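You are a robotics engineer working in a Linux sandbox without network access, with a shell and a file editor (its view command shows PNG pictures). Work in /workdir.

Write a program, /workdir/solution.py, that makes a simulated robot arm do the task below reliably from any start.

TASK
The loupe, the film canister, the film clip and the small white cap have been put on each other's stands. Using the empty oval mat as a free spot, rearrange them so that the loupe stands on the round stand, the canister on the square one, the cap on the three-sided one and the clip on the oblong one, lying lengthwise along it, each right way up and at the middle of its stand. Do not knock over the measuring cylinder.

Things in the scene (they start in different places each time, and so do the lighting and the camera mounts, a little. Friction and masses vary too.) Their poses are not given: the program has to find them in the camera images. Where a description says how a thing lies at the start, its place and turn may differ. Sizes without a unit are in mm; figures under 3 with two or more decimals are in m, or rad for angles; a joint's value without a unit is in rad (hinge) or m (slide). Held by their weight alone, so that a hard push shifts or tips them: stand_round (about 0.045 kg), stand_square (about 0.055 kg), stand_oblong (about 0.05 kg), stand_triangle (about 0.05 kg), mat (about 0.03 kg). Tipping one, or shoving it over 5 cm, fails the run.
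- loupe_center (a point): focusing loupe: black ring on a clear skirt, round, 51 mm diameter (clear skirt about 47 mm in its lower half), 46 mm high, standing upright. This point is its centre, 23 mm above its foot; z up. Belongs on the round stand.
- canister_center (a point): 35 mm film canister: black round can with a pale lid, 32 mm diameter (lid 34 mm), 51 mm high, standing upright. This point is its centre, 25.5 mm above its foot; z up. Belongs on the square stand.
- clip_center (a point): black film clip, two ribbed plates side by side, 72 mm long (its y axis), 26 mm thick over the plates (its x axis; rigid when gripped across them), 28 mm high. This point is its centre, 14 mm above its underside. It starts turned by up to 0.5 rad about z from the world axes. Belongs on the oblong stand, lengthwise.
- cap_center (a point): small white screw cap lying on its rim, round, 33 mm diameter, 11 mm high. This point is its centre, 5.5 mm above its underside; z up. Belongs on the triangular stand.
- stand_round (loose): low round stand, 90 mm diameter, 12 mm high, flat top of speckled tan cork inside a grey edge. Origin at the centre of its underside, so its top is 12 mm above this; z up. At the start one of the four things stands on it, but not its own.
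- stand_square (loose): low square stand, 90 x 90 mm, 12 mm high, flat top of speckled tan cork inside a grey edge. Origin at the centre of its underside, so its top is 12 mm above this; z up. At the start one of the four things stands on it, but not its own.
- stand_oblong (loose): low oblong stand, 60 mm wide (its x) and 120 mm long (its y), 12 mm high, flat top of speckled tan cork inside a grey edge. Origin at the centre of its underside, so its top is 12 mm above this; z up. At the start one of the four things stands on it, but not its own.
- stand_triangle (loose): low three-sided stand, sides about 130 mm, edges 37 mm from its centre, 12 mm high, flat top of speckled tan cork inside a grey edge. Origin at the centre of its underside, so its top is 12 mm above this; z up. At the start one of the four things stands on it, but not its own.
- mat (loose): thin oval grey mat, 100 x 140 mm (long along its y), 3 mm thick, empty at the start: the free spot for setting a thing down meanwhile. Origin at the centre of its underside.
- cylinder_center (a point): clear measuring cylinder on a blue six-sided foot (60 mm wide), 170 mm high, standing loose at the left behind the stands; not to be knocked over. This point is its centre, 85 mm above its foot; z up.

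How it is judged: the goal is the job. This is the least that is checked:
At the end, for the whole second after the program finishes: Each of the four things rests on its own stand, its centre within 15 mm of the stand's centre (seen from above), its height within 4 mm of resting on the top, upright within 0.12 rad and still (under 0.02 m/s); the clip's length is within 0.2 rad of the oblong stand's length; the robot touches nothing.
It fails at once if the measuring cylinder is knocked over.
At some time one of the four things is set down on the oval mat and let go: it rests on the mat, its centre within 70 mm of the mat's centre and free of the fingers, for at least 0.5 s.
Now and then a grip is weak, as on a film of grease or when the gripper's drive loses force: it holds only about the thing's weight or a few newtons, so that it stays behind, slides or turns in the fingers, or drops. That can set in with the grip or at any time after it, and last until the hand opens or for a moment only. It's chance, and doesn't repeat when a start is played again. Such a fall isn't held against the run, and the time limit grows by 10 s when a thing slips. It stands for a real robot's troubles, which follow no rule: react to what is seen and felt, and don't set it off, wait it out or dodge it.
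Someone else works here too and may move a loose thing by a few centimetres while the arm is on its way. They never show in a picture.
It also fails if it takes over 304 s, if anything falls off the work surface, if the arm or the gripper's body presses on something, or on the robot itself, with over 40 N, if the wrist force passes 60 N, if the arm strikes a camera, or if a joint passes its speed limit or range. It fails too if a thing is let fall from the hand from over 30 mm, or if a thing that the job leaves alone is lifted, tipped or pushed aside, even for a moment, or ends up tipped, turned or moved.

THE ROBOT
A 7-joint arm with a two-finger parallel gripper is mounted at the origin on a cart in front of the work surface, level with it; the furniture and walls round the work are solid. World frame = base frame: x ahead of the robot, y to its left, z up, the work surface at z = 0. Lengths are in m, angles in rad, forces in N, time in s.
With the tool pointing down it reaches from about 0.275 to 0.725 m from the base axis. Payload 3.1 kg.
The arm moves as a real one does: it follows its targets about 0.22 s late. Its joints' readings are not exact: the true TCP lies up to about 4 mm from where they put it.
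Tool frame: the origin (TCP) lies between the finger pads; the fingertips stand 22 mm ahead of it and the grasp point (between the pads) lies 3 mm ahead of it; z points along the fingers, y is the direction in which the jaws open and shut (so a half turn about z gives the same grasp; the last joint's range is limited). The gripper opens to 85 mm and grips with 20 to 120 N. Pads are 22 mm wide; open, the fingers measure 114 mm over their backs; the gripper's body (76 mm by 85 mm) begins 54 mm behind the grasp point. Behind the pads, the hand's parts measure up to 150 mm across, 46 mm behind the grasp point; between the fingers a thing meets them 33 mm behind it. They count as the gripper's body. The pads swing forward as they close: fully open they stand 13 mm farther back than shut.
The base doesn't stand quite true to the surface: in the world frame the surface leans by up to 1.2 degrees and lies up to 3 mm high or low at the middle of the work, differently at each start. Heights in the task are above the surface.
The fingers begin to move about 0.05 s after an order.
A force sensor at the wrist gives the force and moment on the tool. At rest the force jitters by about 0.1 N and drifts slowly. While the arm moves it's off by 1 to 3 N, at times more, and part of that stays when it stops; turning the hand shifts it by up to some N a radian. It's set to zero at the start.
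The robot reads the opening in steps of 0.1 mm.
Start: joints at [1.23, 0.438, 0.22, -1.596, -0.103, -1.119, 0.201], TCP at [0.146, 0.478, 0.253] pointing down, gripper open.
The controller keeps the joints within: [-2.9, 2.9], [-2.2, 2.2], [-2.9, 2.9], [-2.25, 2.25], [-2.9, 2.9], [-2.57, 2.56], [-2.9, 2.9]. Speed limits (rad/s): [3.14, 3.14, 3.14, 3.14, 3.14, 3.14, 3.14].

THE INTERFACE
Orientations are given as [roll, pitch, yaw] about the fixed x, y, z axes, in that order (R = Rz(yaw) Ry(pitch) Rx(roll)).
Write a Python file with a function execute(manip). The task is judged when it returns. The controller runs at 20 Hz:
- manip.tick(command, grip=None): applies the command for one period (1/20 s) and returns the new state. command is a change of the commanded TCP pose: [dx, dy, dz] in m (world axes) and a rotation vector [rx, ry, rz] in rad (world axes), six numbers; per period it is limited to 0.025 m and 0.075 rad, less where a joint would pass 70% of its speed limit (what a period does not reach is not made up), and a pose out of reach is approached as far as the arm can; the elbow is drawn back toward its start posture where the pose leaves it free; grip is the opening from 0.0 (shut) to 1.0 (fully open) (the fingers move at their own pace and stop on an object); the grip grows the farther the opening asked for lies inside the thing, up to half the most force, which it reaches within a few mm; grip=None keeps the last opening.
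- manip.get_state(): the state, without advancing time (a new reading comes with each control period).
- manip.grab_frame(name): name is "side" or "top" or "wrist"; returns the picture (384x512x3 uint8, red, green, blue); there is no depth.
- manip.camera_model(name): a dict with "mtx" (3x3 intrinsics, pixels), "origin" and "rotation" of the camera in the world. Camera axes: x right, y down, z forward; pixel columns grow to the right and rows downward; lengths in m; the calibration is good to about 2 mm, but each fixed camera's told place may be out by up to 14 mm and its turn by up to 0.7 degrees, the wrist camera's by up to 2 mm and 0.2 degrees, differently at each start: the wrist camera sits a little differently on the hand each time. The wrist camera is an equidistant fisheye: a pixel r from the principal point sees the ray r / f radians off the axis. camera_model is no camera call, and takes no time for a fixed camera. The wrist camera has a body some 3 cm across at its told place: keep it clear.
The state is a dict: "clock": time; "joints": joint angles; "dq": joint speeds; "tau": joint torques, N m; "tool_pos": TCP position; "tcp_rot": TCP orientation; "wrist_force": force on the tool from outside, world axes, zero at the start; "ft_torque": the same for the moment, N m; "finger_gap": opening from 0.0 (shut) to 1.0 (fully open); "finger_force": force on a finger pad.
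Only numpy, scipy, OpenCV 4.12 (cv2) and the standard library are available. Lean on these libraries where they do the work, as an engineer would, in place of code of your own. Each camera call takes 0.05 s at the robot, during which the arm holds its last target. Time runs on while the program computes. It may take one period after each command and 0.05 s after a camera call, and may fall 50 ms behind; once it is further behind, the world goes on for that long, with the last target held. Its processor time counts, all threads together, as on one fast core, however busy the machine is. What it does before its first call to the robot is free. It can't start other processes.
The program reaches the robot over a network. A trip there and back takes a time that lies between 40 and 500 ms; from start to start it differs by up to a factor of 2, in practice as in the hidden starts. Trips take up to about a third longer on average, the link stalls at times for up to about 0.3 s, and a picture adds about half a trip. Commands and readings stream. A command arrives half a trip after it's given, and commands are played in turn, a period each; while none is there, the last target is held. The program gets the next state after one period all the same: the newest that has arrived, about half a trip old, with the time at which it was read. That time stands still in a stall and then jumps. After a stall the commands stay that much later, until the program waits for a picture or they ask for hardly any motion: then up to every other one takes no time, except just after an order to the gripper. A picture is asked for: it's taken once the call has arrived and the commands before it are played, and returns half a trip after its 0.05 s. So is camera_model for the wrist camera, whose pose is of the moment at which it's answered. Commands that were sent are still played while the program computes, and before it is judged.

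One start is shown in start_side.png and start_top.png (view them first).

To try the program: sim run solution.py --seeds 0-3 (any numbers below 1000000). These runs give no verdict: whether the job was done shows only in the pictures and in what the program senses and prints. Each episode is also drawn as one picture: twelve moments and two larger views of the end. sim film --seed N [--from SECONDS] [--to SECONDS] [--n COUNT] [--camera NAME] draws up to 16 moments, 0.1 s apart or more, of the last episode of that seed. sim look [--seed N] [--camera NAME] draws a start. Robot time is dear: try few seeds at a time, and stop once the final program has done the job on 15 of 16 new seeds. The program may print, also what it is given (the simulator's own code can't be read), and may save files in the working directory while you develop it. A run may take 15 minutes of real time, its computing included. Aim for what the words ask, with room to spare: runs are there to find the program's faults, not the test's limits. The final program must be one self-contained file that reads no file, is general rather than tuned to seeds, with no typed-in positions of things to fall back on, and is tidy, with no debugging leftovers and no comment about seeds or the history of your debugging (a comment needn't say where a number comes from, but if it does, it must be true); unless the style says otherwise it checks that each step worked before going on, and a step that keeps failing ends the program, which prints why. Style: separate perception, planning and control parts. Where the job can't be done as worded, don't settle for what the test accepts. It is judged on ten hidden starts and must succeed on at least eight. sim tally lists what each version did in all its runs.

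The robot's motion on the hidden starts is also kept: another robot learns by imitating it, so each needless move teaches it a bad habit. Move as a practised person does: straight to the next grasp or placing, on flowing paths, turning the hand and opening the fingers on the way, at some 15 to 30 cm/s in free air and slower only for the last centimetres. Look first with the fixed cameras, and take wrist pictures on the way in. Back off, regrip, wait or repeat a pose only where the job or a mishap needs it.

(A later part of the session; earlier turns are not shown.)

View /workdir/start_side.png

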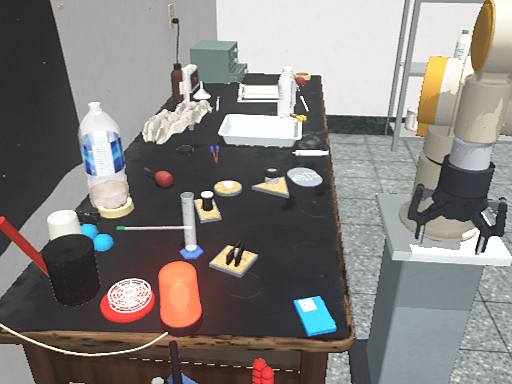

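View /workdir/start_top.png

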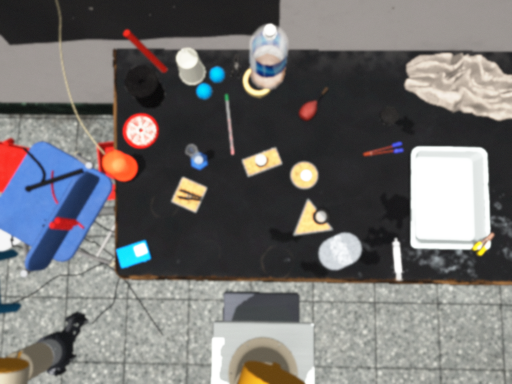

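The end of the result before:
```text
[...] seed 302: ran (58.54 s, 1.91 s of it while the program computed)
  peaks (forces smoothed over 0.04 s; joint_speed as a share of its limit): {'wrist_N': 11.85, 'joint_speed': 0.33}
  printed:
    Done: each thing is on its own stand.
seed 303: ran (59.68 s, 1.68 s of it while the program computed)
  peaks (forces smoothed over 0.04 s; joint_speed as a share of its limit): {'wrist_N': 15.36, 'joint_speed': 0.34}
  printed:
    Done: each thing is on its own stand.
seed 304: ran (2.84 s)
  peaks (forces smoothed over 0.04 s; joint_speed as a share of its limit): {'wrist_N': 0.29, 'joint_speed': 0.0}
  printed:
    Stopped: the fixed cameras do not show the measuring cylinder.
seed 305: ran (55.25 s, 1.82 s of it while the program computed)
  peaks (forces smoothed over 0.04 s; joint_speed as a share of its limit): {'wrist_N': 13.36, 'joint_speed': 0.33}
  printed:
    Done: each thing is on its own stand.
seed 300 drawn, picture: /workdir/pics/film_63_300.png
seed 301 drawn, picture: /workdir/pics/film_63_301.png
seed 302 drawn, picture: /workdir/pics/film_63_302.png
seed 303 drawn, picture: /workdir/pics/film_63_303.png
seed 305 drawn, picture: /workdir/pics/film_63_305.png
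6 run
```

```bash
cd /workdir; sim look --seed 304 --camera top; sim look --seed 304 --camera side; sed -n 236,872p solution.py
```

View /workdir/pics/film_63_301.png

```text
picture: /workdir/pics/look_91.png
picture: /workdir/pics/look_92.png
# ======================================================================================
# Perception
# ======================================================================================

@dataclass
class View:
    """A picture and the camera that took it."""
    image: np.ndarray
    mtx: np.ndarray
    origin: np.ndarray
    rot: np.ndarray
    fisheye: bool = False
    blockers: tuple = ()         # convex pieces of the robot that hide the scene

    def project(self, points):
        rays = (points - self.origin) @ self.rot
        if self.fisheye:
            off_axis = np.hypot(rays[..., 0], rays[..., 1]) + 1e-9
            scale = np.arctan2(off_axis, rays[..., 2]) / off_axis
        else:
            scale = 1 / rays[..., 2]
        return rays[..., :2] * scale[..., None] * self.mtx[0, 0] + self.mtx[:2, 2]

    def in_frame(self, pixels):
        height, width = self.image.shape[:2]
        u, v = pixels[..., 0], pixels[..., 1]
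        return (u > 1) & (u < width - 2) & (v > 1) & (v < height - 2)

    def pixel_size(self, point):
        return np.linalg.norm(point - self.origin) / self.mtx[0, 0]


def remove_haze(image):
    """Take out the glow that bright areas spread; the dark bench shows how strong it is."""
    light = cv2.LUT(image, np.float32(np.linspace(0, 1, 256) ** 2.2))
    small = cv2.resize(light, None, fx=0.25, fy=0.25, interpolation=cv2.INTER_AREA)
    glow = cv2.GaussianBlur(small, (0, 0), 6)
    bench = cv2.erode(np.uint8((small < [0.28, 0.15, 0.17]).all(axis=2)), np.ones((5, 5))) > 0
    for channel in range(3):        # going by slopes, which the even tone of a shadow leaves alone
        seen, expected = [np.array(np.gradient(a[..., channel]))[:, bench] for a in (small, glow)]
        steepness = (expected ** 2).sum(axis=0)
        steep = steepness > 0.008 ** 2
        ratios = (seen * expected).sum(axis=0)[steep] / steepness[steep]
        glow[..., channel] *= np.clip(np.median(ratios), 0, 0.3) if len(ratios) > 30 else 0
    glow = cv2.resize(glow, image.shape[1::-1]) * (1 - light * light * light)   # white stays white
    light = np.maximum(light - glow, 0.25 * light)
    return np.uint8(255 * cv2.pow(light, 1 / 2.2) + 0.5)


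def even_exposure(image):
    """Brighten a picture that something white has made the camera underexpose."""
    green = image[::4, ::4, 1]
    bench_level = np.percentile(green[green <= max(110, green.min())], 60)
    return cv2.convertScaleAbs(image, alpha=np.clip(50 / (bench_level + 1), 1, 2.2))


def ramp(values, middle, half_width):
    return np.clip(0.5 + (values - middle) / (2 * half_width), 0, 1).astype(np.float32)


class Canvas:
    """A square of a level plane, on which solids are drawn as a camera sees them."""

    def __init__(self, view, centre, half_size, step):
        self.view, self.centre, self.step = view, np.asarray(centre, float), step
        self.half = int(np.ceil(half_size / step))
        self.size = 2 * self.half + 1

    def cells(self, points):
        """(column, row) at which the rays to the points cross the plane."""
        origin = self.view.origin
        rays = points - origin
        stretch = (origin[2] - self.centre[2]) / np.maximum(-rays[..., 2:], 0.01)
        return (origin[:2] + rays[..., :2] * stretch - self.centre[:2]) / self.step + self.half

    def draw(self, solids, blank):
        labels = np.full((self.size, self.size), blank, np.uint8)
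        for colour, corners in solids:
            hull = cv2.convexHull(np.int32(np.round(16 * self.cells(corners))))
            cv2.fillConvexPoly(labels, hull, colour, shift=4)
        return labels


class Patch(Canvas):
    """A part of a picture laid out on a level plane, its pixels sorted by colour."""

    def __init__(self, view, centre, half_size, step):
        super().__init__(view, centre, half_size, step)
        x, y = np.meshgrid(*[(np.arange(self.size) - self.half) * step] * 2)
        self.points = np.dstack([x, y, 0 * x]) + self.centre
        pixels = np.float32(view.project(self.points))
        self.rgb = np.float32(cv2.remap(view.image, pixels, None, cv2.INTER_LINEAR))
        self.visible = view.in_frame(pixels)
        self.hide(view.blockers)

        red, green, blue = cv2.split(self.rgb)
        self.brightness = np.maximum(red, green)
        span = 2 * int(0.008 / step) + 1
        glare = cv2.blur(cv2.blur(ramp(self.brightness, 215, 25), (span, span)), (span, span))
        dark_level = np.clip(1.45 * np.median(view.image[::8, ::8, 1]), 65, 88)
        if view.fisheye:
            dark_level = dark_level + 55 * glare        # bright areas blur into their neighbours
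        lit = ramp(self.brightness, dark_level, 12)
        self.light = ramp(self.brightness, dark_level + 25, 15)

        # Cork is known by its yellowness, against what overexposure can have left of that.
        self.warmth = (red + green) / 2 - blue
        expected = (np.minimum(1.7 * blue, 255) + np.minimum(1.35 * blue, 255)) / 2 - blue
        cork = lit * ramp(self.warmth / (expected + 6), 0.45, 0.15)
        self.shows = {DARK: 1 - lit, PALE: lit - cork, CORK: cork}

    def hide(self, blocks):
        self.visible &= self.draw([(HIDDEN, corners) for corners in blocks], DARK) != HIDDEN

    def cover(self, points, radius):
        """Hide the neighbourhood of each point."""
        mask = np.uint8(self.visible)
        for column, row in np.round(self.cells(points)).astype(int).tolist():
            cv2.circle(mask, (column, row), round(radius / self.step), 0, -1)
        self.visible = mask > 0

    def peak(self, scores):
        """Best value of a map of template scores, and where it lies in the world."""
        _, best, _, cell = cv2.minMaxLoc(scores)
        return best, self.centre + np.r_[np.array(cell) - len(scores) // 2, 0] * self.step


# ---- stands and mat

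def edge_template(outline, yaw, step):
    """Rewards a colour just inside the outline and penalises it just outside."""
    half, band = int(0.085 / step), 0.0075 / step
    inside = np.zeros((2 * half + 1,) * 2, np.uint8)
    corners = outline @ turn(yaw)[:2, :2].T / step + half
    cv2.fillConvexPoly(inside, np.int32(np.round(16 * corners)), 1, shift=4)
    inner, outer = [(mask > 0) & (cv2.distanceTransform(mask, cv2.DIST_L2, 3) <= band)
                    for mask in (inside, 1 - inside)]
    return np.float32(inner / inner.sum() - outer / outer.sum())


def search_place(patch, name, by_rim=False):
    """Roughly the best-matching pose of a stand or the mat in the patch, with its score."""
    shape = PLACES[name]
    outline, face = shape.face, patch.shows[shape.colour]
    if by_rim:
        outline, face = shape.outline, patch.light
    elif shape.colour == CORK and not patch.view.fisheye:   # from afar the rim blurs into the cork
        outline, face = shape.outline, cv2.dilate(face, np.ones((5, 5))) * (1 - patch.shows[DARK])
    face = np.where(patch.visible, face, np.float32(0.3))
    found = []
    for yaw in np.arange(0, shape.symmetry or 0.1, np.pi / 18):
        template = edge_template(outline, yaw, patch.step)
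        score, pos = patch.peak(cv2.matchTemplate(face, template, cv2.TM_CCORR))
        found.append((score, Place(name, pos, yaw)))
    return max(found, key=lambda item: item[0])


def edge_points(outline):
    """Points every few millimetres along an outline, and its outward normals there."""
    points, normals = [], []
    for start, end in zip(outline, np.roll(outline, -1, axis=0)):
        along = end - start
        length = np.linalg.norm(along)
        for distance in np.arange(0.005, length - 0.004, 0.003) if length > 0.02 else [length / 2]:
            points.append([*(start + along * distance / length), 0])
            normals.append([along[1] / length, -along[0] / length, 0])
    return np.array(points), np.array(normals)


FACE_EDGES = {name: edge_points(shape.face) for name, shape in PLACES.items()}
RIM_EDGES = {name: edge_points(shape.outline) for name, shape in PLACES.items()}


@dataclass
class PlaceFit:
    place: Place
    coverage: float          # share of the edge that was found
    firmness: float          # how well that share pins the position in its worst direction
    height: float            # of the top, going by its apparent size
    height_error: float

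    @property
    def sound(self):
        return self.coverage > 0.25 and self.firmness > 0.05


def measure_edge(view, guess, model, normals, by_rim):
    """How far outward of each model point the picture shows the edge, and whether it does at all."""
    shape, pixel = guess.shape, view.pixel_size(guess.pos)
    patch = Patch(view, guess.pos, 0.092, max(0.0008, pixel / 2))
    by_cork = shape.colour == CORK and not by_rim
    if by_cork:
        contrast, colour = patch.warmth, patch.shows[CORK]
    else:
        contrast, colour = patch.brightness, 1.25 * np.log(patch.brightness.clip(50, 200))
    layers = np.dstack([contrast, colour, np.float32(patch.visible), patch.brightness])
    rot = turn(guess.yaw)
    offsets = np.linspace(-1, 1, 29) * (0.005 + 2 * pixel)

    def sample(outward):
        points = (model[:, None] + outward[..., None] * normals[:, None]) @ rot.T + guess.pos
        cells = np.float32(patch.cells(points))
        return cv2.remap(layers, cells, None, cv2.INTER_LINEAR).transpose(2, 0, 1)

    contrast, colour, visible, _ = sample(offsets)

    # Each edge point lies where the colour ends, at the centre of the fall in contrast there.
    span = int(np.ceil(1.8 * pixel / (offsets[1] - offsets[0])))
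    ending = colour[:, :-2 * span] - colour[:, 2 * span:]
    first = np.argmax(ending * (contrast[:, :-2 * span] - contrast[:, 2 * span:]).clip(0), axis=1)
    rows, window = np.arange(len(model))[:, None], first[:, None] + np.arange(2 * span + 1)
    fall = (-np.diff(contrast[rows, window])).clip(1e-6) ** 2
    shift = (fall * (offsets[window[:, 1:]] + offsets[window[:, :-1]]) / 2).sum(1) / fall.sum(1)
    good = (ending[rows[:, 0], first] > 0.55) & (visible[rows, window].min(axis=1) > 0.99)
    if by_cork:
        # The cork's true edge, unlike a shadow's, has the rim, the wall and then the bench beyond it.
        ray = (view.origin - guess.pos) @ rot - model
        wall = shape.height * (ray * normals).sum(axis=1).clip(0) / ray[:, 2]
        on_rim, beyond = sample(np.c_[shift + 0.002, shift + 0.006 + wall + 1.5 * pixel])[3].T
        good &= beyond < 0.8 * on_rim
    return shift, good


def fit_place(view, guess, by_rim):
    """Fit the edge of the top face, or the outer rim, from a guess a few millimetres out."""
    shape, pixel = guess.shape, view.pixel_size(guess.pos)
    model, normals = (RIM_EDGES if by_rim else FACE_EDGES)[guess.name]
    shift, good = measure_edge(view, guess, model, normals, by_rim)
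    if good.sum() < 10:
        return PlaceFit(guess, 0.0, 0.0, guess.pos[2], 1.0)

    # Shift, turn and change of size, all small, are linear in the edge points' displacements.
    model, normals, shift = model[good], normals[good], shift[good]
    design = np.c_[normals[:, :2], np.cross(model, normals)[:, 2] * (shape.symmetry > 0),
                   (model * normals).sum(axis=1)]
    design = np.vstack([design, np.diag([0.02, 0.02, 0.001, 0.003])])
    shift = np.r_[shift, np.zeros(4)]

    def solve(matrix, start):
        return least_squares(lambda x: (matrix @ x - shift) / pixel, start,
                             jac=lambda x: matrix / pixel, loss="cauchy", f_scale=0.4,
                             x_scale="jac", max_nfev=20)

    plain = np.linalg.lstsq(design, shift, rcond=None)[0]
    rigid = solve(design[:, :3], plain[:3])
    free = min(solve(design, plain), solve(design, np.r_[rigid.x, 0]), key=lambda fit: fit.cost)
    agree = np.abs(free.fun[:-4]) < 0.8
    used = design[np.r_[agree, [True] * 4]]
    depth = view.origin[2] - guess.pos[2]
    error = pixel * depth * np.hypot(0.5 * np.sqrt(np.linalg.inv(used.T @ used)[3, 3]), 3.0)
    error += 0.01 * by_rim      # the side walls add to the rim's apparent size
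    dx, dy, dyaw = free.x[:3] if error < 0.001 else rigid.x
    spread = normals[agree, :2].T @ normals[agree, :2] / len(good)
    coverage = max(agree.sum(), 1) / len(good)
    return PlaceFit(Place(guess.name, guess.pos + turn(guess.yaw) @ [dx, dy, 0], guess.yaw + dyaw),
                    coverage, np.linalg.eigvalsh(spread)[0],
                    view.origin[2] - depth / (1 + free.x[3]), 0.8 * error / coverage ** 2)


def locate_place(view, guess, radius, by_rim=False):
    """Find a stand or the mat within the radius of where it is believed to be."""
    fit = fit_place(view, guess, by_rim)
    if fit.coverage < 0.7:
        _, rough = search_place(Patch(view, guess.pos, 0.085 + radius, 0.0025), guess.name, by_rim)
        fit = max(fit, fit_place(view, rough, by_rim), key=lambda f: f.coverage + f.firmness)
    return fit_place(view, fit.place, by_rim) if fit.coverage else fit


# ---- things

@dataclass
class Match:
    thing: Thing
    evidence: float          # how much of the picture it explains, as an area
    score: float             # the same as a share of what a perfect match would explain
    outline: float           # how much of its edges is there, whatever the colours
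    in_view: float           # share of the thing that nothing hides


def edge_directions(values, blur):
    """Gradient size per cell, and cos and sin of twice its angle (the same for both signs)."""
    smooth = cv2.GaussianBlur(values, (0, 0), blur)
    size, angle = cv2.cartToPolar(cv2.Sobel(smooth, -1, 1, 0) / 8, cv2.Sobel(smooth, -1, 0, 1) / 8)
    return size, np.dstack([np.cos(2 * angle), np.sin(2 * angle)])


class ThingFinder:
    """Scores poses of a thing by the colours and edges it explains that the bare scene does not."""

    EDGE_WORTH = 0.003       # an edge in the right place counts like a strip of colour this wide

    def __init__(self, view, scene, guess, radius, step):
        self.guess = guess
        slant = flat_distance(view.origin, guess.pos) / (view.origin[2] - guess.pos[2])
        extent = 1.25 * (max(guess.shape.radius, guess.shape.height * 0.6)
                         + slant * guess.shape.height / 2) + 2 * step
        self.stencil = Canvas(view, guess.pos, extent, step)
        self.patch = patch = Patch(view, guess.pos, extent + radius, step)
        self.blur = max(0.0008 / step, 0.6)
        patch.hide([other.pos + 1.25 * (np.vstack(pieces([other])) - other.pos)
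                    for other in scene.things.values() if other.name != guess.name])
        self.behind = patch.draw([s for place in scene.places.values() for s in place.solids()], DARK)
        self.border = self.near_change(self.behind == DARK, 0.005 + 0.008 * slant)
        self.gains = np.float32(np.dstack([*self.colour_gains(), self.edge_gains()]))

    def near_change(self, labels, distance):
        kernel = np.ones((2 * round(distance / self.patch.step) + 1,) * 2)
        return cv2.morphologyEx(np.uint8(labels), cv2.MORPH_GRADIENT, kernel) > 0
< truncated lines 311-354 >
...known = self.near_change(self.behind, 0.002)
        return direction * (ramp(2.5 * width * size, 0.2, 0.17) * (1 - 0.7 * known))[..., None]

    def match(self, rot):
        """The best position for one orientation."""
        patch, thing = self.patch, replace(self.guess, rot=rot)
        ray = thing.pos - patch.view.origin
        far_first = sorted(thing.solids(), key=lambda solid: -solid[1].mean(axis=0) @ ray)
        labels = self.stencil.draw(far_first, HIDDEN)
        dark, pale = np.float32(labels == DARK), np.float32(labels == PALE)
        size, direction = edge_directions(pale - dark, self.blur)
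        size *= self.EDGE_WORTH / patch.step * patch.view.fisheye
        template = np.dstack([dark, pale, direction * size[..., None]])
        scores = cv2.matchTemplate(self.gains * patch.visible[..., None], template, cv2.TM_CCORR)
        total, thing.pos = patch.peak(scores)

        column, row = cv2.minMaxLoc(scores)[3]
        window = np.s_[row:row + len(labels), column:column + len(labels)]
        covered, visible = labels != HIDDEN, patch.visible[window]
        faint = (labels == self.behind[window]) | (labels == DARK) & self.border[window]
        contrast = np.where(faint, 0.15 * dark, 1.0)
        perfect = (covered * contrast + size) * (0.3 + 0.7 * visible)
        edges = (self.gains[window][..., 2:] * template[..., 2:])[visible].sum()
        return Match(thing, total * patch.step ** 2, total / max(perfect.sum(), 0.2 * covered.sum()),
                     edges / (size.sum() + 1e-9), visible[covered].mean())

    def best(self, yaws):
        """The best match over turns about the vertical, which a round thing has no need of."""
        if self.guess.upright and self.guess.name != "clip":
            yaws = [0.0]
        return max((self.match(turn(yaw) @ self.guess.rot) for yaw in yaws),
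                   key=lambda match: match.evidence)


def pieces(things):
    return [corners for thing in things for _, corners in thing.solids()]


def search_thing(view, scene, guess, radius):
    """Rough match within the radius of the guess, turned any way about the vertical."""
    return ThingFinder(view, scene, guess, radius, 0.002).best(np.arange(24) * np.pi / 12)


def refine_thing(view, scene, guess):
    """Exact match near the guess, resting on whatever is under it."""
    nearest = max(scene.places.values(), key=lambda place: place.depth_inside(guess.pos))
    guess = on_ray(view, guess, nearest.pos[2] - guess.underside)
    guess = on_ray(view, guess, scene.floor(guess.pos) - guess.underside)
    return ThingFinder(view, scene, guess, 0.005, 0.0008).best(np.linspace(-0.16, 0.16, 9))


def resting_poses(name, foot):
    """The poses a fallen thing can be recovered from: standing or, if its top shows, lying."""
    lying = Thing(name, foot, turn(0, np.pi / 2))
    lying.pos = foot + UP * (foot[2] - lying.underside)
    return [standing(name, foot)] + ([lying] if name in ("canister", "loupe") else [])


def on_ray(view, item, rise):
    """The thing or place moved along its line of sight until it lies higher by the rise."""
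    ray = item.pos - view.origin
    return replace(item, pos=item.pos + ray * rise / ray[2])


def standing(name, foot):
    return Thing(name, foot + UP * THINGS[name].height / 2, np.eye(3))


def find_cylinder(view, centre, half_size):
    """The measuring cylinder's blue foot, or None if it is not in full view."""
    patch = Patch(view, centre, half_size, 0.002)
    red, green, blue = cv2.split(patch.rgb)
    mask = (blue > 70) & (blue > 1.45 * red) & (green < 0.8 * blue) & (green > 1.2 * red)
    mask &= green - red < 0.42 * blue
    mask = cv2.morphologyEx(np.uint8(mask & patch.visible), cv2.MORPH_CLOSE, np.ones((5, 5)))
    found = []
    for contour in cv2.findContours(mask, cv2.RETR_EXTERNAL, cv2.CHAIN_APPROX_SIMPLE)[0]:
        (column, row), radius = cv2.minEnclosingCircle(contour)
        misfit = abs(radius * patch.step - CYLINDER_FOOT_RADIUS)
        if misfit < 0.007 and cv2.contourArea(cv2.convexHull(contour)) > 2.0 * radius ** 2:
            found.append((misfit, patch.points[round(row), round(column)]))
    return min(found, key=lambda item: item[0])[1] if found else None


# ---- the whole scene

def within_work(x, y, reach=0.84):
    """Whether a point lies on the bench, about as far out as the arm gets."""
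    return (x > 0.26) & (np.hypot(x, y) < reach)


def survey(top, side):
    """The scene as the two fixed cameras show it."""
    middle = np.array([0.5, 0.0, 0.01])
    patch = Patch(top, middle, 0.46, 0.003)
    x, y = patch.points[..., 0], patch.points[..., 1]
    patch.visible &= within_work(x, y)
    scene = Scene({})
    found = {name: search_place(patch, name) for name in PLACES}
    while found:
        name = max(found, key=lambda n: found[n][0])
        score, place = found.pop(name)
        if scene.place_under(place.pos):
            found[name] = search_place(patch, name)
            continue
        if score < 0.3:
            raise JobFailed(f"the top camera does not show the {name} place")
        place.pos[2] = place.shape.height
        scene.places[name] = place
        patch.visible &= np.hypot(x - place.pos[0], y - place.pos[1]) > 0.065

    for view in (top, side):
        scene.cylinder = find_cylinder(view, middle + [0, 0.25, 0], 0.26)   # the work's left half
        if scene.cylinder is not None:
            break
    else:
        raise JobFailed("the fixed cameras do not show the measuring cylinder")

    # The two cameras' errors differ, so the side view gets stand positions of its own.
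    from_side = Scene({name: search_place(Patch(side, scene.places[name].pos, 0.15, 0.002), name)[1]
                       for name in STANDS})
    names, scores, candidates = list(THINGS), np.full((4, 4), -9.0), {}
    for (i, name), (j, stand) in itertools.product(enumerate(names), enumerate(STANDS)):
        if stand != THINGS[name].home:
            centre = scene.places[stand].pos
            above = search_thing(top, scene, standing(name, centre), 0.035)
            candidates[i, j] = thing = above.thing
            while scene.places[stand].depth_inside(thing.pos) < 0.005:
                thing.pos[:2] += 0.1 * (centre - thing.pos)[:2]
            shifted = replace(thing, pos=thing.pos - centre + from_side.places[stand].pos)
            aslant = ThingFinder(side, from_side, shifted, 0.008, 0.002).match(thing.rot)
            scores[i, j] = above.evidence + 0.5 * aslant.evidence
    for i, j in zip(*linear_sum_assignment(-scores)):
        scene.things[names[i]] = candidates[i, j]

    patch.cover(np.array([thing.pos for thing in scene.things.values()]), 0.035)
    patch.cover(np.linspace(scene.cylinder, scene.cylinder + UP * CYLINDER_HEIGHT, 5), 0.036)
    lit = cv2.dilate(np.uint8((patch.rgb.max(axis=2) > 95) & patch.visible), np.ones((3, 3))) > 0
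    scene.clutter = np.array([point for point in patch.points[::3, ::3][lit[::3, ::3]] if all(
        place.depth_inside(point) < -0.015 for place in scene.places.values())]).reshape(-1, 3)
    return scene


def looks_home(view, scene, name):
    """Whether a fixed camera shows the thing mid-stand; None if the stand is hidden from it."""
    home = scene.places[THINGS[name].home]
    score, stand = search_place(Patch(view, home.pos, 0.16, 0.002), home.name)
    if score < 0.5:
        return None
    middle, anywhere = [search_thing(view, Scene({home.name: stand}), standing(name, stand.pos), radius)
                        for radius in (0.008, 0.04)]
    return middle.score > 0.1 and middle.evidence > 0.8 * anywhere.evidence


def hand_blockers(tcp, rot, gap):
    """The pads, knuckles and palm as convex pieces, for masking them out of wrist pictures."""
    tip, inner = fingertip_reach(gap), gap / 2
    blocks = [prism(rectangle(0.017, 0.045), -0.09, -0.058)]
    for side in (-1, 1):
        blocks.append(prism(rectangle(0.012, 0.009) + [0, side * (inner + 0.009)], tip - 0.04, tip))
        blocks.append(prism(rectangle(0.013, 0.02) + [0, side * (inner + 0.018)], -0.07, tip - 0.04))
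    return tuple(block @ rot.T + tcp for block in blocks)


class Tracker:
    """Keeps the scene up to date from wrist pictures."""

    FAIR_SCORE, BENCH_SCORE, SURE_SCORE = 0.3, 0.36, 0.45

    def __init__(self, scene):
        self.scene = scene

    def observe(self, view, focus=None, held=None):
        """Update the places, and the things on those other than the focus. Returns those found."""
        scene = self.scene
        if held:
            view = replace(view, blockers=(*view.blockers, *pieces([held])))
        found, before = set(), {name: replace(place) for name, place in scene.places.items()}
        for name in sorted(scene.places, key=lambda n: n != focus):
            place = scene.places[name]
            if name == focus or view.in_frame(view.project(place.pos)):
                fit = locate_place(view, place, 0.075)
                if name == focus and not fit.sound:     # strong light can wash the cork out
                    fit = locate_place(view, place, 0.075, by_rim=True)
                if fit.sound and (name == focus or fit.coverage > 0.6):
                    self.accept_place(view, fit, name == focus)
                    found.add(name)
        if focus in found:
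            if not scene.seen_close:
                self.correct_top_camera(before, found, focus)
            scene.seen_close.add(focus)
        if view.in_frame(view.project(scene.cylinder)):
            foot = find_cylinder(view, scene.cylinder, 0.1)
            scene.cylinder = scene.cylinder if foot is None else foot
        for name in found - {focus}:
            for thing in scene.things_on(name):
                match = self.match_thing(view, thing, 0.04)
                if match.score > self.SURE_SCORE and match.in_view > 0.95:
                    scene.things[thing.name] = match.thing
            # A slanting view overrules an earlier close one only if the place has clearly moved.
            if name in scene.seen_close and flat_distance(before[name].pos,
                                                          scene.places[name].pos) < 0.012:
                scene.move_place(before[name])
        return found

    def accept_place(self, view, fit, close):
        scene, place = self.scene, fit.place
        if close:
            x, y, z = on_ray(view, place, fit.height - place.pos[2]).pos
            scene.levels.append((x, y, z - place.shape.height, fit.height_error))
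        place = on_ray(view, place, scene.surface(place.pos) + place.shape.height - place.pos[2])
        scene.move_place(place)

    def correct_top_camera(self, before, found, focus):
        """The first close look shows the top camera's error; take it out of all that was not seen."""
        scene = self.scene
        error = np.median([scene.places[name].pos - before[name].pos
                           for name in found - {focus} or found], axis=0) * [1, 1, 0]
        scene.cylinder, scene.clutter = scene.cylinder + error, scene.clutter + error
        for name in set(scene.places) - found:
            scene.move_place(replace(before[name], pos=before[name].pos + error))

    def believes(self, match):
        """Shadows and clutter can pass for a thing, so off the places a match must be better."""
        pos = match.thing.pos
        if match.in_view < 0.6:
            return False
        if self.scene.place_under(pos) and match.thing.upright:
            return match.score > self.FAIR_SCORE or match.outline > 0.45
        on_clutter = (np.linalg.norm(self.scene.clutter[:, :2] - pos[:2], axis=1) < 0.015).sum() > 2
        return (match.score > self.BENCH_SCORE and match.outline > 0.25
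                and within_work(*pos[:2], reach=0.76) and not on_clutter)

    def match_thing(self, view, guess, radius):
        match = refine_thing(view, self.scene, guess)
        if match.score < 0.55 or flat_distance(match.thing.pos, guess.pos) > 0.004:
            rough = search_thing(view, self.scene, guess, radius)
            match = max(match, refine_thing(view, self.scene, rough.thing), key=lambda m: m.evidence)
        return match

    def match_any_way_up(self, view, guess, radius):
        poses = resting_poses(guess.name, np.r_[guess.pos[:2], guess.underside])
        return max((self.match_thing(view, pose, radius) for pose in poses), key=lambda m: m.evidence)

    def match_fallen(self, view, guess):
        """The best match at any spot in the view that the known scene does not explain."""
        below = np.r_[view.origin[:2], self.scene.surface(guess.pos)]
        finder = ThingFinder(view, self.scene, standing(guess.name, below), view.origin[2], 0.002)
        patch = finder.patch
        patch.cover(self.scene.clutter, 0.01)
        patch.cover(np.linspace(0, UP * CYLINDER_HEIGHT, 12) + self.scene.cylinder, 0.04)
        odd = (finder.gains[..., :2].max(axis=2) > 0.5) & patch.visible & ~finder.border
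        odd &= within_work(patch.points[..., 0], patch.points[..., 1])
        odd = cv2.morphologyEx(np.uint8(odd), cv2.MORPH_CLOSE, np.ones((7, 7)))
        _, _, stats, centres = cv2.connectedComponentsWithStats(odd)
        spots = [patch.points[round(row), round(column)]
                 for column, row in centres[1:][stats[1:, cv2.CC_STAT_AREA] >= 6]]
        best, best_rating = None, 0.0
        for spot in [guess.pos] + sorted(spots, key=lambda p: flat_distance(p, guess.pos))[:8]:
            match = self.match_any_way_up(view, standing(guess.name, np.r_[spot[:2], below[2]]), 0.03)
            rating = match.score - 0.3 * flat_distance(match.thing.pos, below)  # less sure far aside
            if rating > best_rating and self.believes(replace(match, score=rating)):
                best, best_rating = match, rating
            if best_rating > 0.6:
                break
        return best

    def match_held(self, view, thing, jaw_axis, felt_slip):
        """The held thing as it now sits: it may have slid down, or swung between the pads."""
        def attempt(slide, swings, radius):
            finder = ThingFinder(view, self.scene, replace(thing, pos=thing.pos - UP * slide),
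                                 radius, 0.001)
            return max((finder.match(Rotation.from_rotvec(swing * jaw_axis).as_matrix() @ thing.rot)
                        for swing in swings), key=lambda m: m.score)

        as_gripped = attempt(0.0, [0.0], 0.007)
        in_place = flat_distance(as_gripped.thing.pos, thing.pos) < 0.004
        if as_gripped.score > 0.5 and in_place and not felt_slip:
            return as_gripped
        shifted = max((attempt(slide, np.linspace(-0.6, 0.6, 7), 0.005)
                       for slide in np.linspace(0, 0.85 * thing.shape.overlap, 8)),
                      key=lambda m: m.score)
        margin = 0.06 if felt_slip or not in_place else 0.2
        return shifted if shifted.score > as_gripped.score + margin else as_gripped
```

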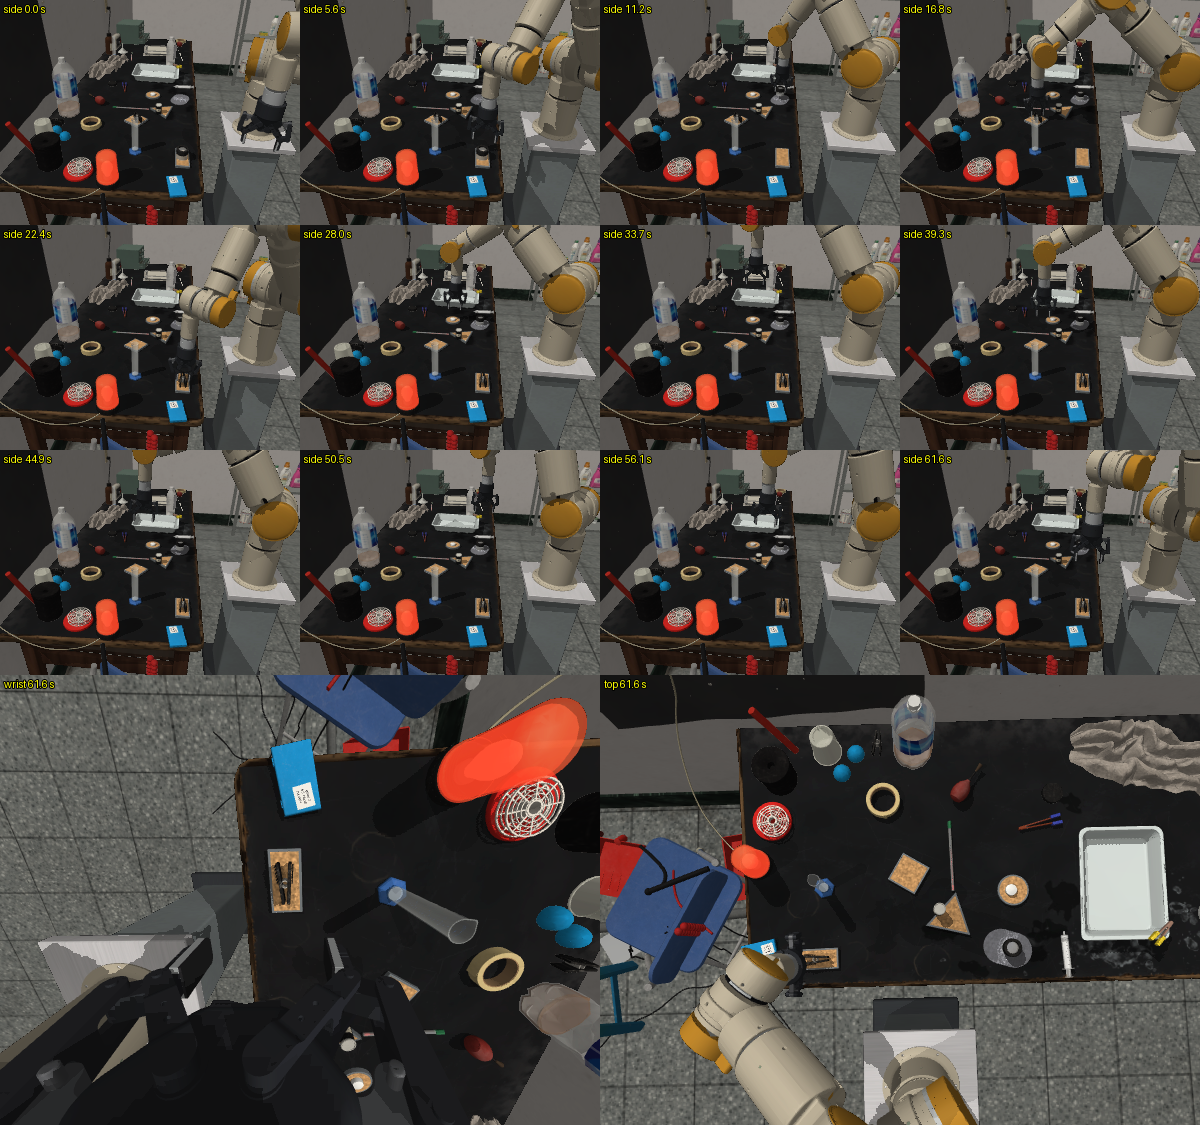

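```bash
cd /workdir; sim film --seed 301 --from 22 --to 29 --n 4 --camera top; sim run dev.py --seeds 301,304
```

View /workdir/pics/look_91.png

```text
picture: /workdir/pics/part_4_301.png
seed 301: ran (92.27 s, 22.43 s of it while the program computed)
  peaks (forces smoothed over 0.04 s; joint_speed as a share of its limit): {'wrist_N': 15.51, 'joint_speed': 0.25}
  printed:
    d/run_4144284.pkl
    4.9 pick loupe yaw 1.45 sc 0.45 vis 1.00 up 1 d [ 5.5 14.6  0.7] lv 0.7
         held sc 0.66 up 1.00 d [0. 2. 0.] lv -0.6
    15.3 pick clip yaw 1.83 sc 0.40 vis 1.00 up 1 d [ 1.8  8.  -4.6] lv -4.8
         held sc 0.48 up 1.00 d [ 0. -2.  0.] lv 0.7
    25.9 pick canister yaw 1.60 sc 0.71 vis 1.00 up 1 d [  0.7   8.8 -11.6] lv -0.8
         held sc 0.64 up 1.00 d [-2. -1.  0.] lv -5.0
         release ok 0 grip 59.2 N press 0.6
    canister: it was not set down cleanly
         FALLEN None [0.596  0.0171 0.0329]
         FALLEN (np.float64(0.68), np.True_, array([ 0.4761, -0.1174,  0.036 ])) [0.596  0.0171 0.0329]
    41.4 pick canister yaw 1.60 sc 0.09 vis 1.00 up 0 d [-36.3 -34.1  -8. ] lv -0.1
    canister: it is not where it was
         FALLEN None [ 0.4746 -0.1167  0.0367]
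         FALLEN None [ 0.4746 -0.1167  0.0367]
         FALLEN None [ 0.4746 -0.1167  0.0367]
         FALLEN (np.float64(0.66), np.True_, array([ 0.4835, -0.1232,  0.0367])) [ 0.4746 -0.1167  0.0367]
    60.6 pick canister yaw 1.60 sc 0.65 vis 0.98 up 1 d [-30.6 -43.  -11.8] lv -0.7
    canister: it is not where it was
         FALLEN None [ 0.4839 -0.1233  0.0367]
         FALLEN (np.float64(0.6), np.True_, array([ 0.3823, -0.2981,  0.0282])) [ 0.4839 -0.1233  0.0367]
    70.8 pick canister yaw 1.60 sc 0.30 vis 1.00 up 0 d [-28.   26.   -9.1] lv -0.9
    canister: it is not where it was
         FALLEN None [ 0.3827 -0.297   0.0278]
         FALLEN None [ 0.3827 -0.297   0.0278]
         FALLEN (np.float64(0.7), np.True_, array([ 0.4766, -0.1113,  0.0366])) [ 0.3827 -0.297   0.0278]
    84.7 pick canister yaw 1.60 sc 0.63 vis 0.98 up 1 d [-26.2 -35.9  -0. ] lv -1.0
    canister: the jaws closed on nothing
         FALLEN (np.float64(0.56), np.False_, array([ 0.3899, -0.1667,  0.0164])) [ 0.4503 -0.1472  0.0366]
    Stopped: the canister could not be moved to the square place in 5 tries.
seed 304: ran (2.92 s, 0.07 s of it while the program computed)
  peaks (forces smoothed over 0.04 s; joint_speed as a share of its limit): {'wrist_N': 0.29, 'joint_speed': 0.0}
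  printed:
    d/run_3916950.pkl
    Stopped: the fixed cameras do not show the measuring cylinder.
seed 301 drawn, picture: /workdir/pics/film_65_301.png
2 run
```

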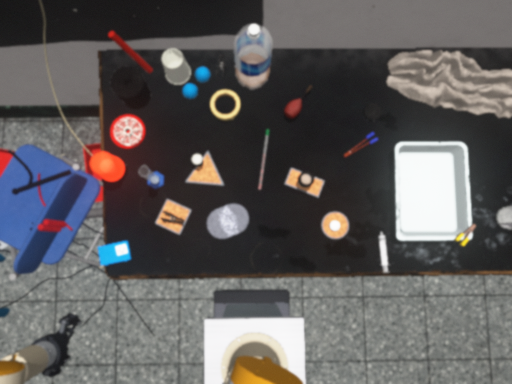

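```bash
cd /workdir; cat t9.py tl.py; python3 t9.py "[('d/run_4144284.pkl',4),('d/run_4144284.pkl',5),('d/run_4144284.pkl',6),('d/run_4144284.pkl',8)]"
```

View /workdir/d/m.png

View /workdir/pics/film_65_301.png

```text
import sys
exec(open('tl.py').read())
ims=[]
for f,i in eval(sys.argv[1]):
    r,S=load(f); v,sc,fo,held,_=S[i]; tr=Tracker(sc); tr.observe(v,fo,held)
    m=tr.match_held(v,held,hand_rotation(_[2]).apply([0,1,0]),False) if held else tr.match_thing(v,min(sc.things.values(),key=lambda t:flat_distance(t.pos,_[2])),.05); print(m.score,m.outline,held and (m.thing.pos-held.pos,m.thing.rot[2,2],ThingFinder(v,sc,held,.007,.001).match(held.rot).score),m.thing.pos,sc.floor(m.thing.pos),fo and sc.places[fo].depth_inside(m.thing.pos))
    F=ThingFinder(v,sc,m.thing,.02,.0008)
    ims+=[crop(v,[held] if held else []),crop(v,[m.thing]+([sc.places[fo]] if fo else [])),cv2.resize(np.uint8(np.dstack([F.gains[...,0]*.5+.5,F.gains[...,1]*.5+.5,np.hypot(F.gains[...,2],F.gains[...,3])]).clip(0,1)*255),(500,480))]
sheet(ims,6)
import pickle,glob,time
exec(open('src/a_head.py').read()+open('src/b_perc.py').read())
np.set_printoptions(precision=4,suppress=True,linewidth=160)
def V(im,m,f=False): return View(im,m['mtx'],m['origin'],Rotation.from_euler('xyz',m['rotation']).as_matrix(),f)
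def ov(v,objs,k=2,cyl=None):
    im=cv2.resize(v.image,None,fx=k,fy=k)
    for o in objs:
        for c,p in o.solids(): cv2.polylines(im,[cv2.convexHull(np.int32((v.project(p)+.5)*k*16-8))],True,{'cap':(255,0,0),'canister':(0,0,255)}.get(o.name,(0,255,0)),1,cv2.LINE_AA,4)
    if cyl is not None: cv2.circle(im,np.int32(v.project(cyl)*k).tolist(),4,(255,0,255),-1)
    return im
exec(open('src/c_plan.py').read())
def load(f):
    r=pickle.load(open(f if '/' in f else f'd/run_{f}.pkl','rb')); out=[]
    for s in r['snap']:
        v=next(v for v in r['views'] if np.array_equal(v[0]['origin'],s['origin'])); d=dict(s['scene']); d.pop('registered',0)
        d['places']={p['name']:Place(**p) for p in d['places']}; d['things']={p['name']:Thing(**p) for p in d['things']}
        out.append((replace(View(**v[0]),image=remove_haze(v[0]['image'])) if f[:4] in('d/a/','d/b/') else View(**v[0]),Scene(**d),s['focus'],s['held'] and Thing(**s['held']),v))
    for o in out: o[0].image=even_exposure(o[0].image)
    return r,out
def crop(v,objs,k=2,blk=False):
    im=ov(v,objs,k)
    if blk:
      for b in v.blockers: cv2.polylines(im,[cv2.convexHull(np.int32(v.project(b)*k))],True,(0,100,255))
    return im[110*k:350*k,90*k:340*k]
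def sheet(ims,n=4,f='d/m.png'):
    ims=ims+[ims[0]*0]*(-len(ims)%n); cv2.imwrite(f,np.vstack([np.hstack(ims[i:i+n]) for i in range(0,len(ims),n)])[...,::-1])
0.7059962749474803 0.28548795 None [ 0.486  -0.0719  0.0236] 0.010610309490911825 0.0021731357946874895
0.6375634752587713 0.3365202 (array([-0.002, -0.001,  0.   ]), np.float64(1.0), np.float64(0.6375634752587713)) [0.5938 0.017  0.063 ] 0.007404218581203414 0.0435189094543457
0.0 0.0 None [ 0.5294 -0.2784  0.0153] 0.009820113292538478 None
0.4255453056118602 0.09278322 None [ 0.4256 -0.1783  0.025 ] -0.000542534559278373 -0.02772749328613281
```

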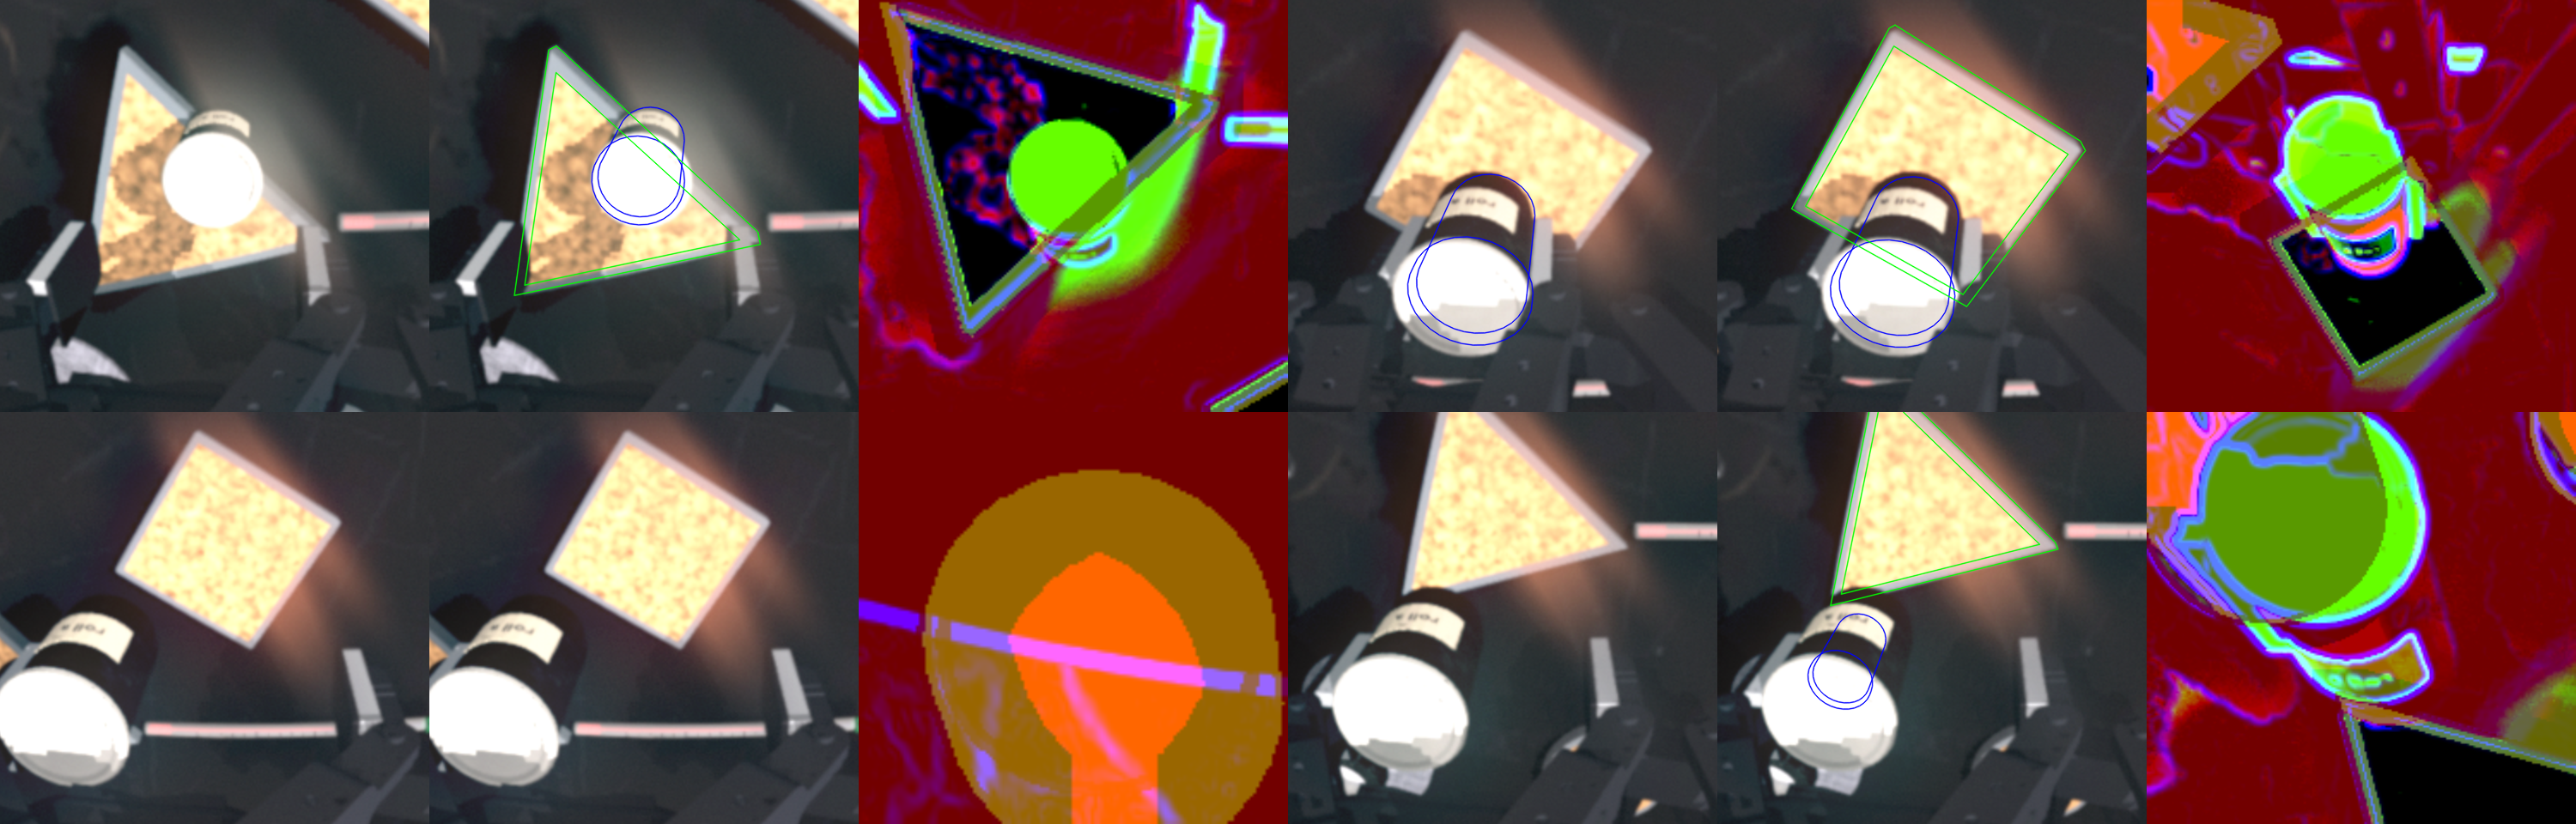

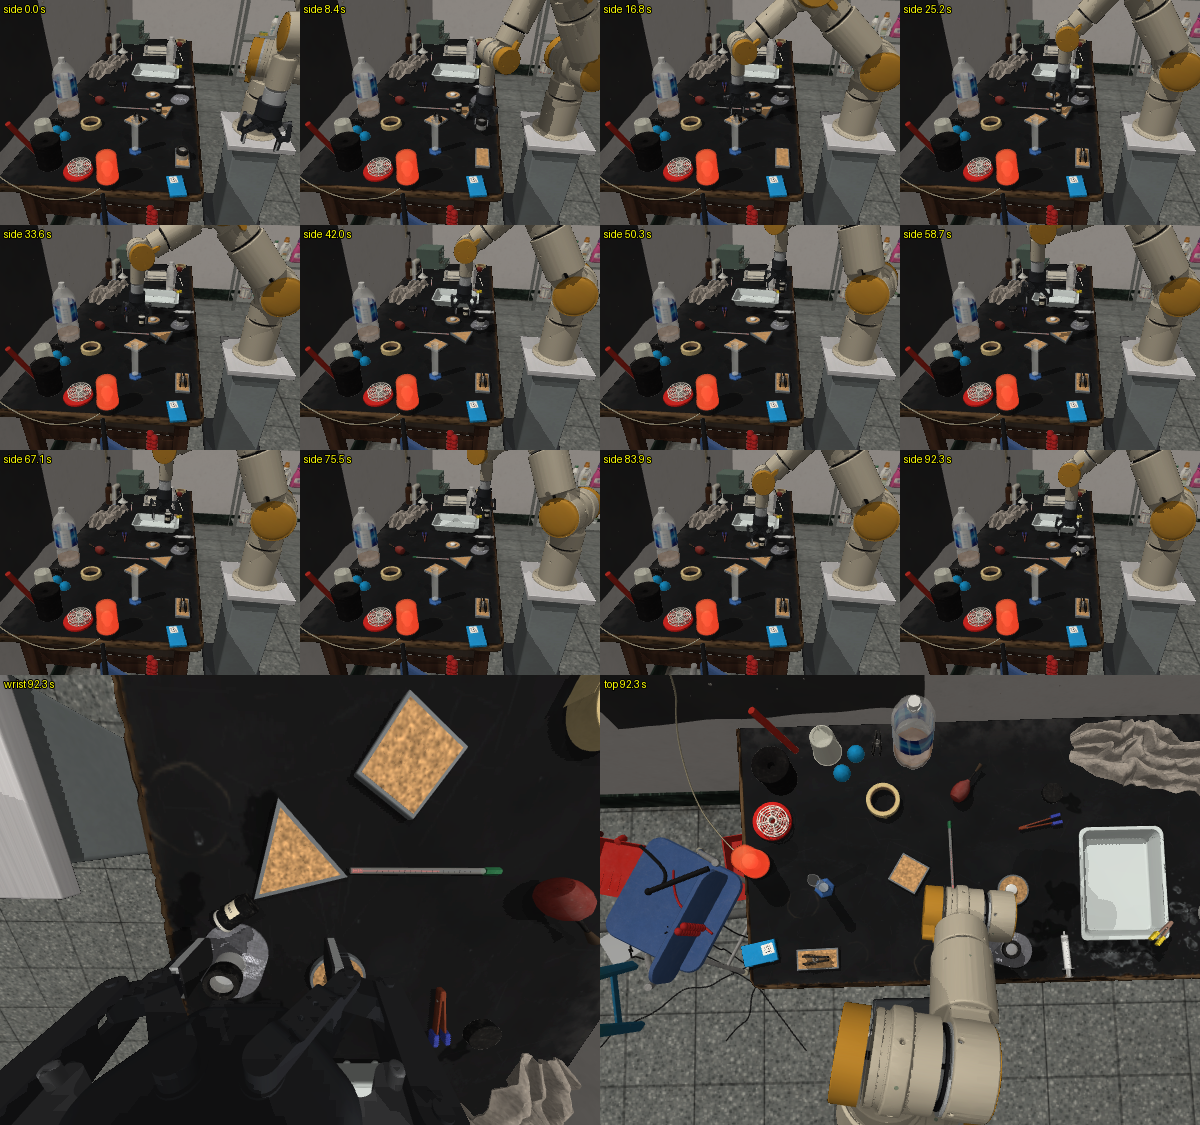

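```bash
cd /workdir; sed -n 182,235p solution.py; sed -n 546,592p solution.py; ls; ls d | head -50; cat ev2.py; ls -t t*.py | head -8
```

```text


@dataclass
class Scene:
    places: dict
    things: dict = field(default_factory=dict)       # those that are not in the hand
    cylinder: np.ndarray = None
    clutter: np.ndarray = None                       # points on whatever else lies on the bench
    seen_close: set = field(default_factory=set)     # the places the hand has looked down on
    levels: list = field(default_factory=list)       # readings (x, y, z, error) of the surface

    def fit_surface(self, point):
        """Height of the work surface and its error: a plane through the readings, near ones first."""
        rows, values = [np.diag([1 / 0.006, 1 / 0.012, 1 / 0.012])], [np.zeros(3)]
        for x, y, z, error in self.levels:
            weight = 1 / np.hypot(error, 0.008 * flat_distance((x, y), point))
            rows.append(weight * np.array([[1, x - point[0], y - point[1]]]))
            values.append([weight * z])
        shares = np.linalg.pinv(np.vstack(rows))[0]
        return shares @ np.concatenate(values), np.linalg.norm(shares)

    def surface(self, point):
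        return self.fit_surface(point)[0]

    def height_doubt(self, point):
        """Extra room to leave where the surface has been measured poorly."""
        return np.clip(self.fit_surface(point)[1] - 0.001, 0, 0.003)

    def place_under(self, point):
        return next((place for place in self.places.values() if place.carries(point)), None)

    def floor(self, point):
        """Height of whatever a thing at this point rests on."""
        place = self.place_under(point)
        return place.pos[2] if place else self.surface(point)

    def things_on(self, name):
        return [t for t in self.things.values() if self.places[name].carries(t.pos)]

    def move_place(self, place):
        """Give a place its new pose, taking along what stands on it."""
        for thing in self.things_on(place.name):
            thing.pos = thing.pos + place.pos - self.places[place.name].pos
        self.places[place.name] = place
        self.settle()

    def settle(self):
        """Let the places rest on the surface and the things on what is under them."""
        for place in self.places.values():
            place.pos = np.r_[place.pos[:2], self.surface(place.pos) + place.shape.height]
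        for thing in self.things.values():
            thing.pos = thing.pos + UP * (self.floor(thing.pos) - thing.underside)


        """What each cell gains by being covered with a black part, and with a pale one."""
        patch, behind, shows = self.patch, self.behind, self.patch.shows
        explained = np.choose(behind, [1 - patch.light, shows[PALE], shows[CORK]])
        dark = 1.2 * shows[DARK] - 0.2 - explained
        pale = 1.2 * shows[PALE] * patch.light - 0.2 - explained
        on_cork = (behind == CORK) & patch.visible
        cork_level = np.percentile(patch.brightness[on_cork], 70) + 1 if on_cork.any() else 255
        dimming = 1 - patch.brightness / cork_level
        if not patch.view.fisheye:      # from afar thin black parts blur into the cork and dim it
            dark = np.clip(2.5 * dimming - np.where(on_cork, 0.4, 1.2), -1, 1)
            return np.where(behind == DARK, -0.3 * patch.light, dark), pale

        pale = np.maximum(pale, 1.2 * ramp(patch.rgb[..., 2], 225, 10) - 1)     # too bright to tell

        # Under gloss or glare a black part is still dimmer than the cork or mat round it.
        # At a place's border darkness means little, for the stands' own walls may be dark.
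        dim = ramp(dimming, 0.5, 0.06) * (1 - 0.5 * shows[CORK])
        dark = np.where(on_cork, np.maximum(dark, 2 * dim - 1), dark)
        kernel = np.ones((2 * int(0.011 / patch.step) + 1,) * 2)
        surround = cv2.morphologyEx(patch.brightness, cv2.MORPH_CLOSE, kernel) + 1
        dark = np.maximum(dark, 1.6 * ramp(1 - patch.brightness / surround, 0.24, 0.12) - 1)
        dark = np.where(self.border, np.minimum(dark, 0.2), dark)

        # On the dark bench a thing shows only as a departure from the even tone round it.
        tone = cv2.medianBlur(np.uint8(patch.brightness), 2 * int(0.018 / patch.step) + 1)
        departure = (patch.brightness - tone) / (tone + 15.0) * ~self.border
        on_bench = 0.45 * ramp(np.abs(departure), 0.12, 0.08) - 0.1 - 0.6 * patch.light
        pale_on_bench = np.maximum(pale, 2 * ramp(departure, 0.5, 0.25) - 1 - 2 * shows[CORK])
        if self.guess.name == "canister":       # its pale label may face the camera
            dark = np.where(behind == PALE, np.maximum(dark, -0.3), dark)
            on_bench += 0.5 * patch.light
        if self.guess.name == "clip":           # its small bright spring is the surest sign of it
            pale_on_bench *= 2
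        return np.where(behind == DARK, on_bench, dark), np.where(behind == DARK, pale_on_bench, pale)

    def edge_gains(self):
        patch = self.patch
        tones = patch.rgb[..., 2] if self.guess.name == "cap" else patch.brightness
        size, direction = edge_directions(np.log(tones + 15), self.blur)
        width = np.hypot(self.blur, 0.8 * patch.view.pixel_size(self.guess.pos) / patch.step)
        size *= np.where(self.behind == PALE, 2.0, 1.0)     # white on the mat makes a faint edge
        known = self.near_change(self.behind, 0.002)
        return direction * (ramp(2.5 * width * size, 0.2, 0.17) * (1 - 0.7 * known))[..., None]

    def match(self, rot):
        """The best position for one orientation."""
        patch, thing = self.patch, replace(self.guess, rot=rot)
capg.py
d
dbl.py
deep.py
dev.py
ease.py
ed.py
ev.py
ev2.py
flt.sh
inj.py
mk.sh
mv.py
opt.py
pics
probe.py
probe2.py
r.py
solution.py
src
start_side.png
start_top.png
t1.py
t10.py
t2.py
t20.py
t21.py
t3.py
t4.py
t5.py
t6.py
t7.py
t8.py
t9.py
tl.py
touch.py
a
b
c
canister.txt
cap.txt
clip.txt
e
ev.txt
ex_3967593.pkl
f
i
lk
log1.txt
loupe.txt
m.png
m2.png
o0.txt
o1.txt
o2.txt
o3.txt
old
run_3823348.pkl
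run_3916950.pkl
run_3921989.pkl
run_4144284.pkl
run_4238595.pkl
start_4190602.pkl
start_4313203.pkl
import sys
exec(open('tl.py').read())
gain=float(sys.argv[1]); E=[]; 
for f in sorted(glob.glob('d/[bfgh]/run*')):
    r,S=load(f); rows=[]
    for i,(v,sc,fo,held,_) in enumerate(S):
        if not fo: continue
        w=replace(v,blockers=(*v.blockers,*pieces([held]))) if held else v
        f0=locate_place(w,sc.places[fo],.075); im=np.uint8(np.clip(v.image*gain,0,255)); ft=locate_place(replace(w,image=im),sc.places[fo],.075); v=replace(v,image=im)
        rows.append((i,fo,f0,ft))
        if not held:
            tr=Tracker(sc); ok=fo in tr.observe(v,fo); t=min(sc.things.values(),key=lambda t:flat_distance(t.pos,_[2])); m=tr.match_thing(v,t,.06)
            if not ok or not tr.believes(m) or m.score<.36 or flat_distance(m.thing.pos,t.pos)>.013: print(f,i,'THING',ok,t.name,tr.believes(m),'%.2f %.2f %.3f'%(m.score,m.outline,flat_distance(m.thing.pos,t.pos)))
    for i,fo,f0,ft in rows:
        ref=min((x[2] for x in rows if x[1]==fo),key=lambda x:x.height_error).height; e=(ft.height-ref)*1e3; E.append(e)
        if abs(e)>2 or not ft.sound: print(f,i,fo,'err %.1f sig %.1f cov %.2f'%(e,ft.height_error*1e3,ft.coverage),ft.sound)
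print(gain,len(E),np.median(np.abs(E)))
t21.py
t20.py
tl.py
t9.py
t10.py
t8.py
t7.py
t6.py
```

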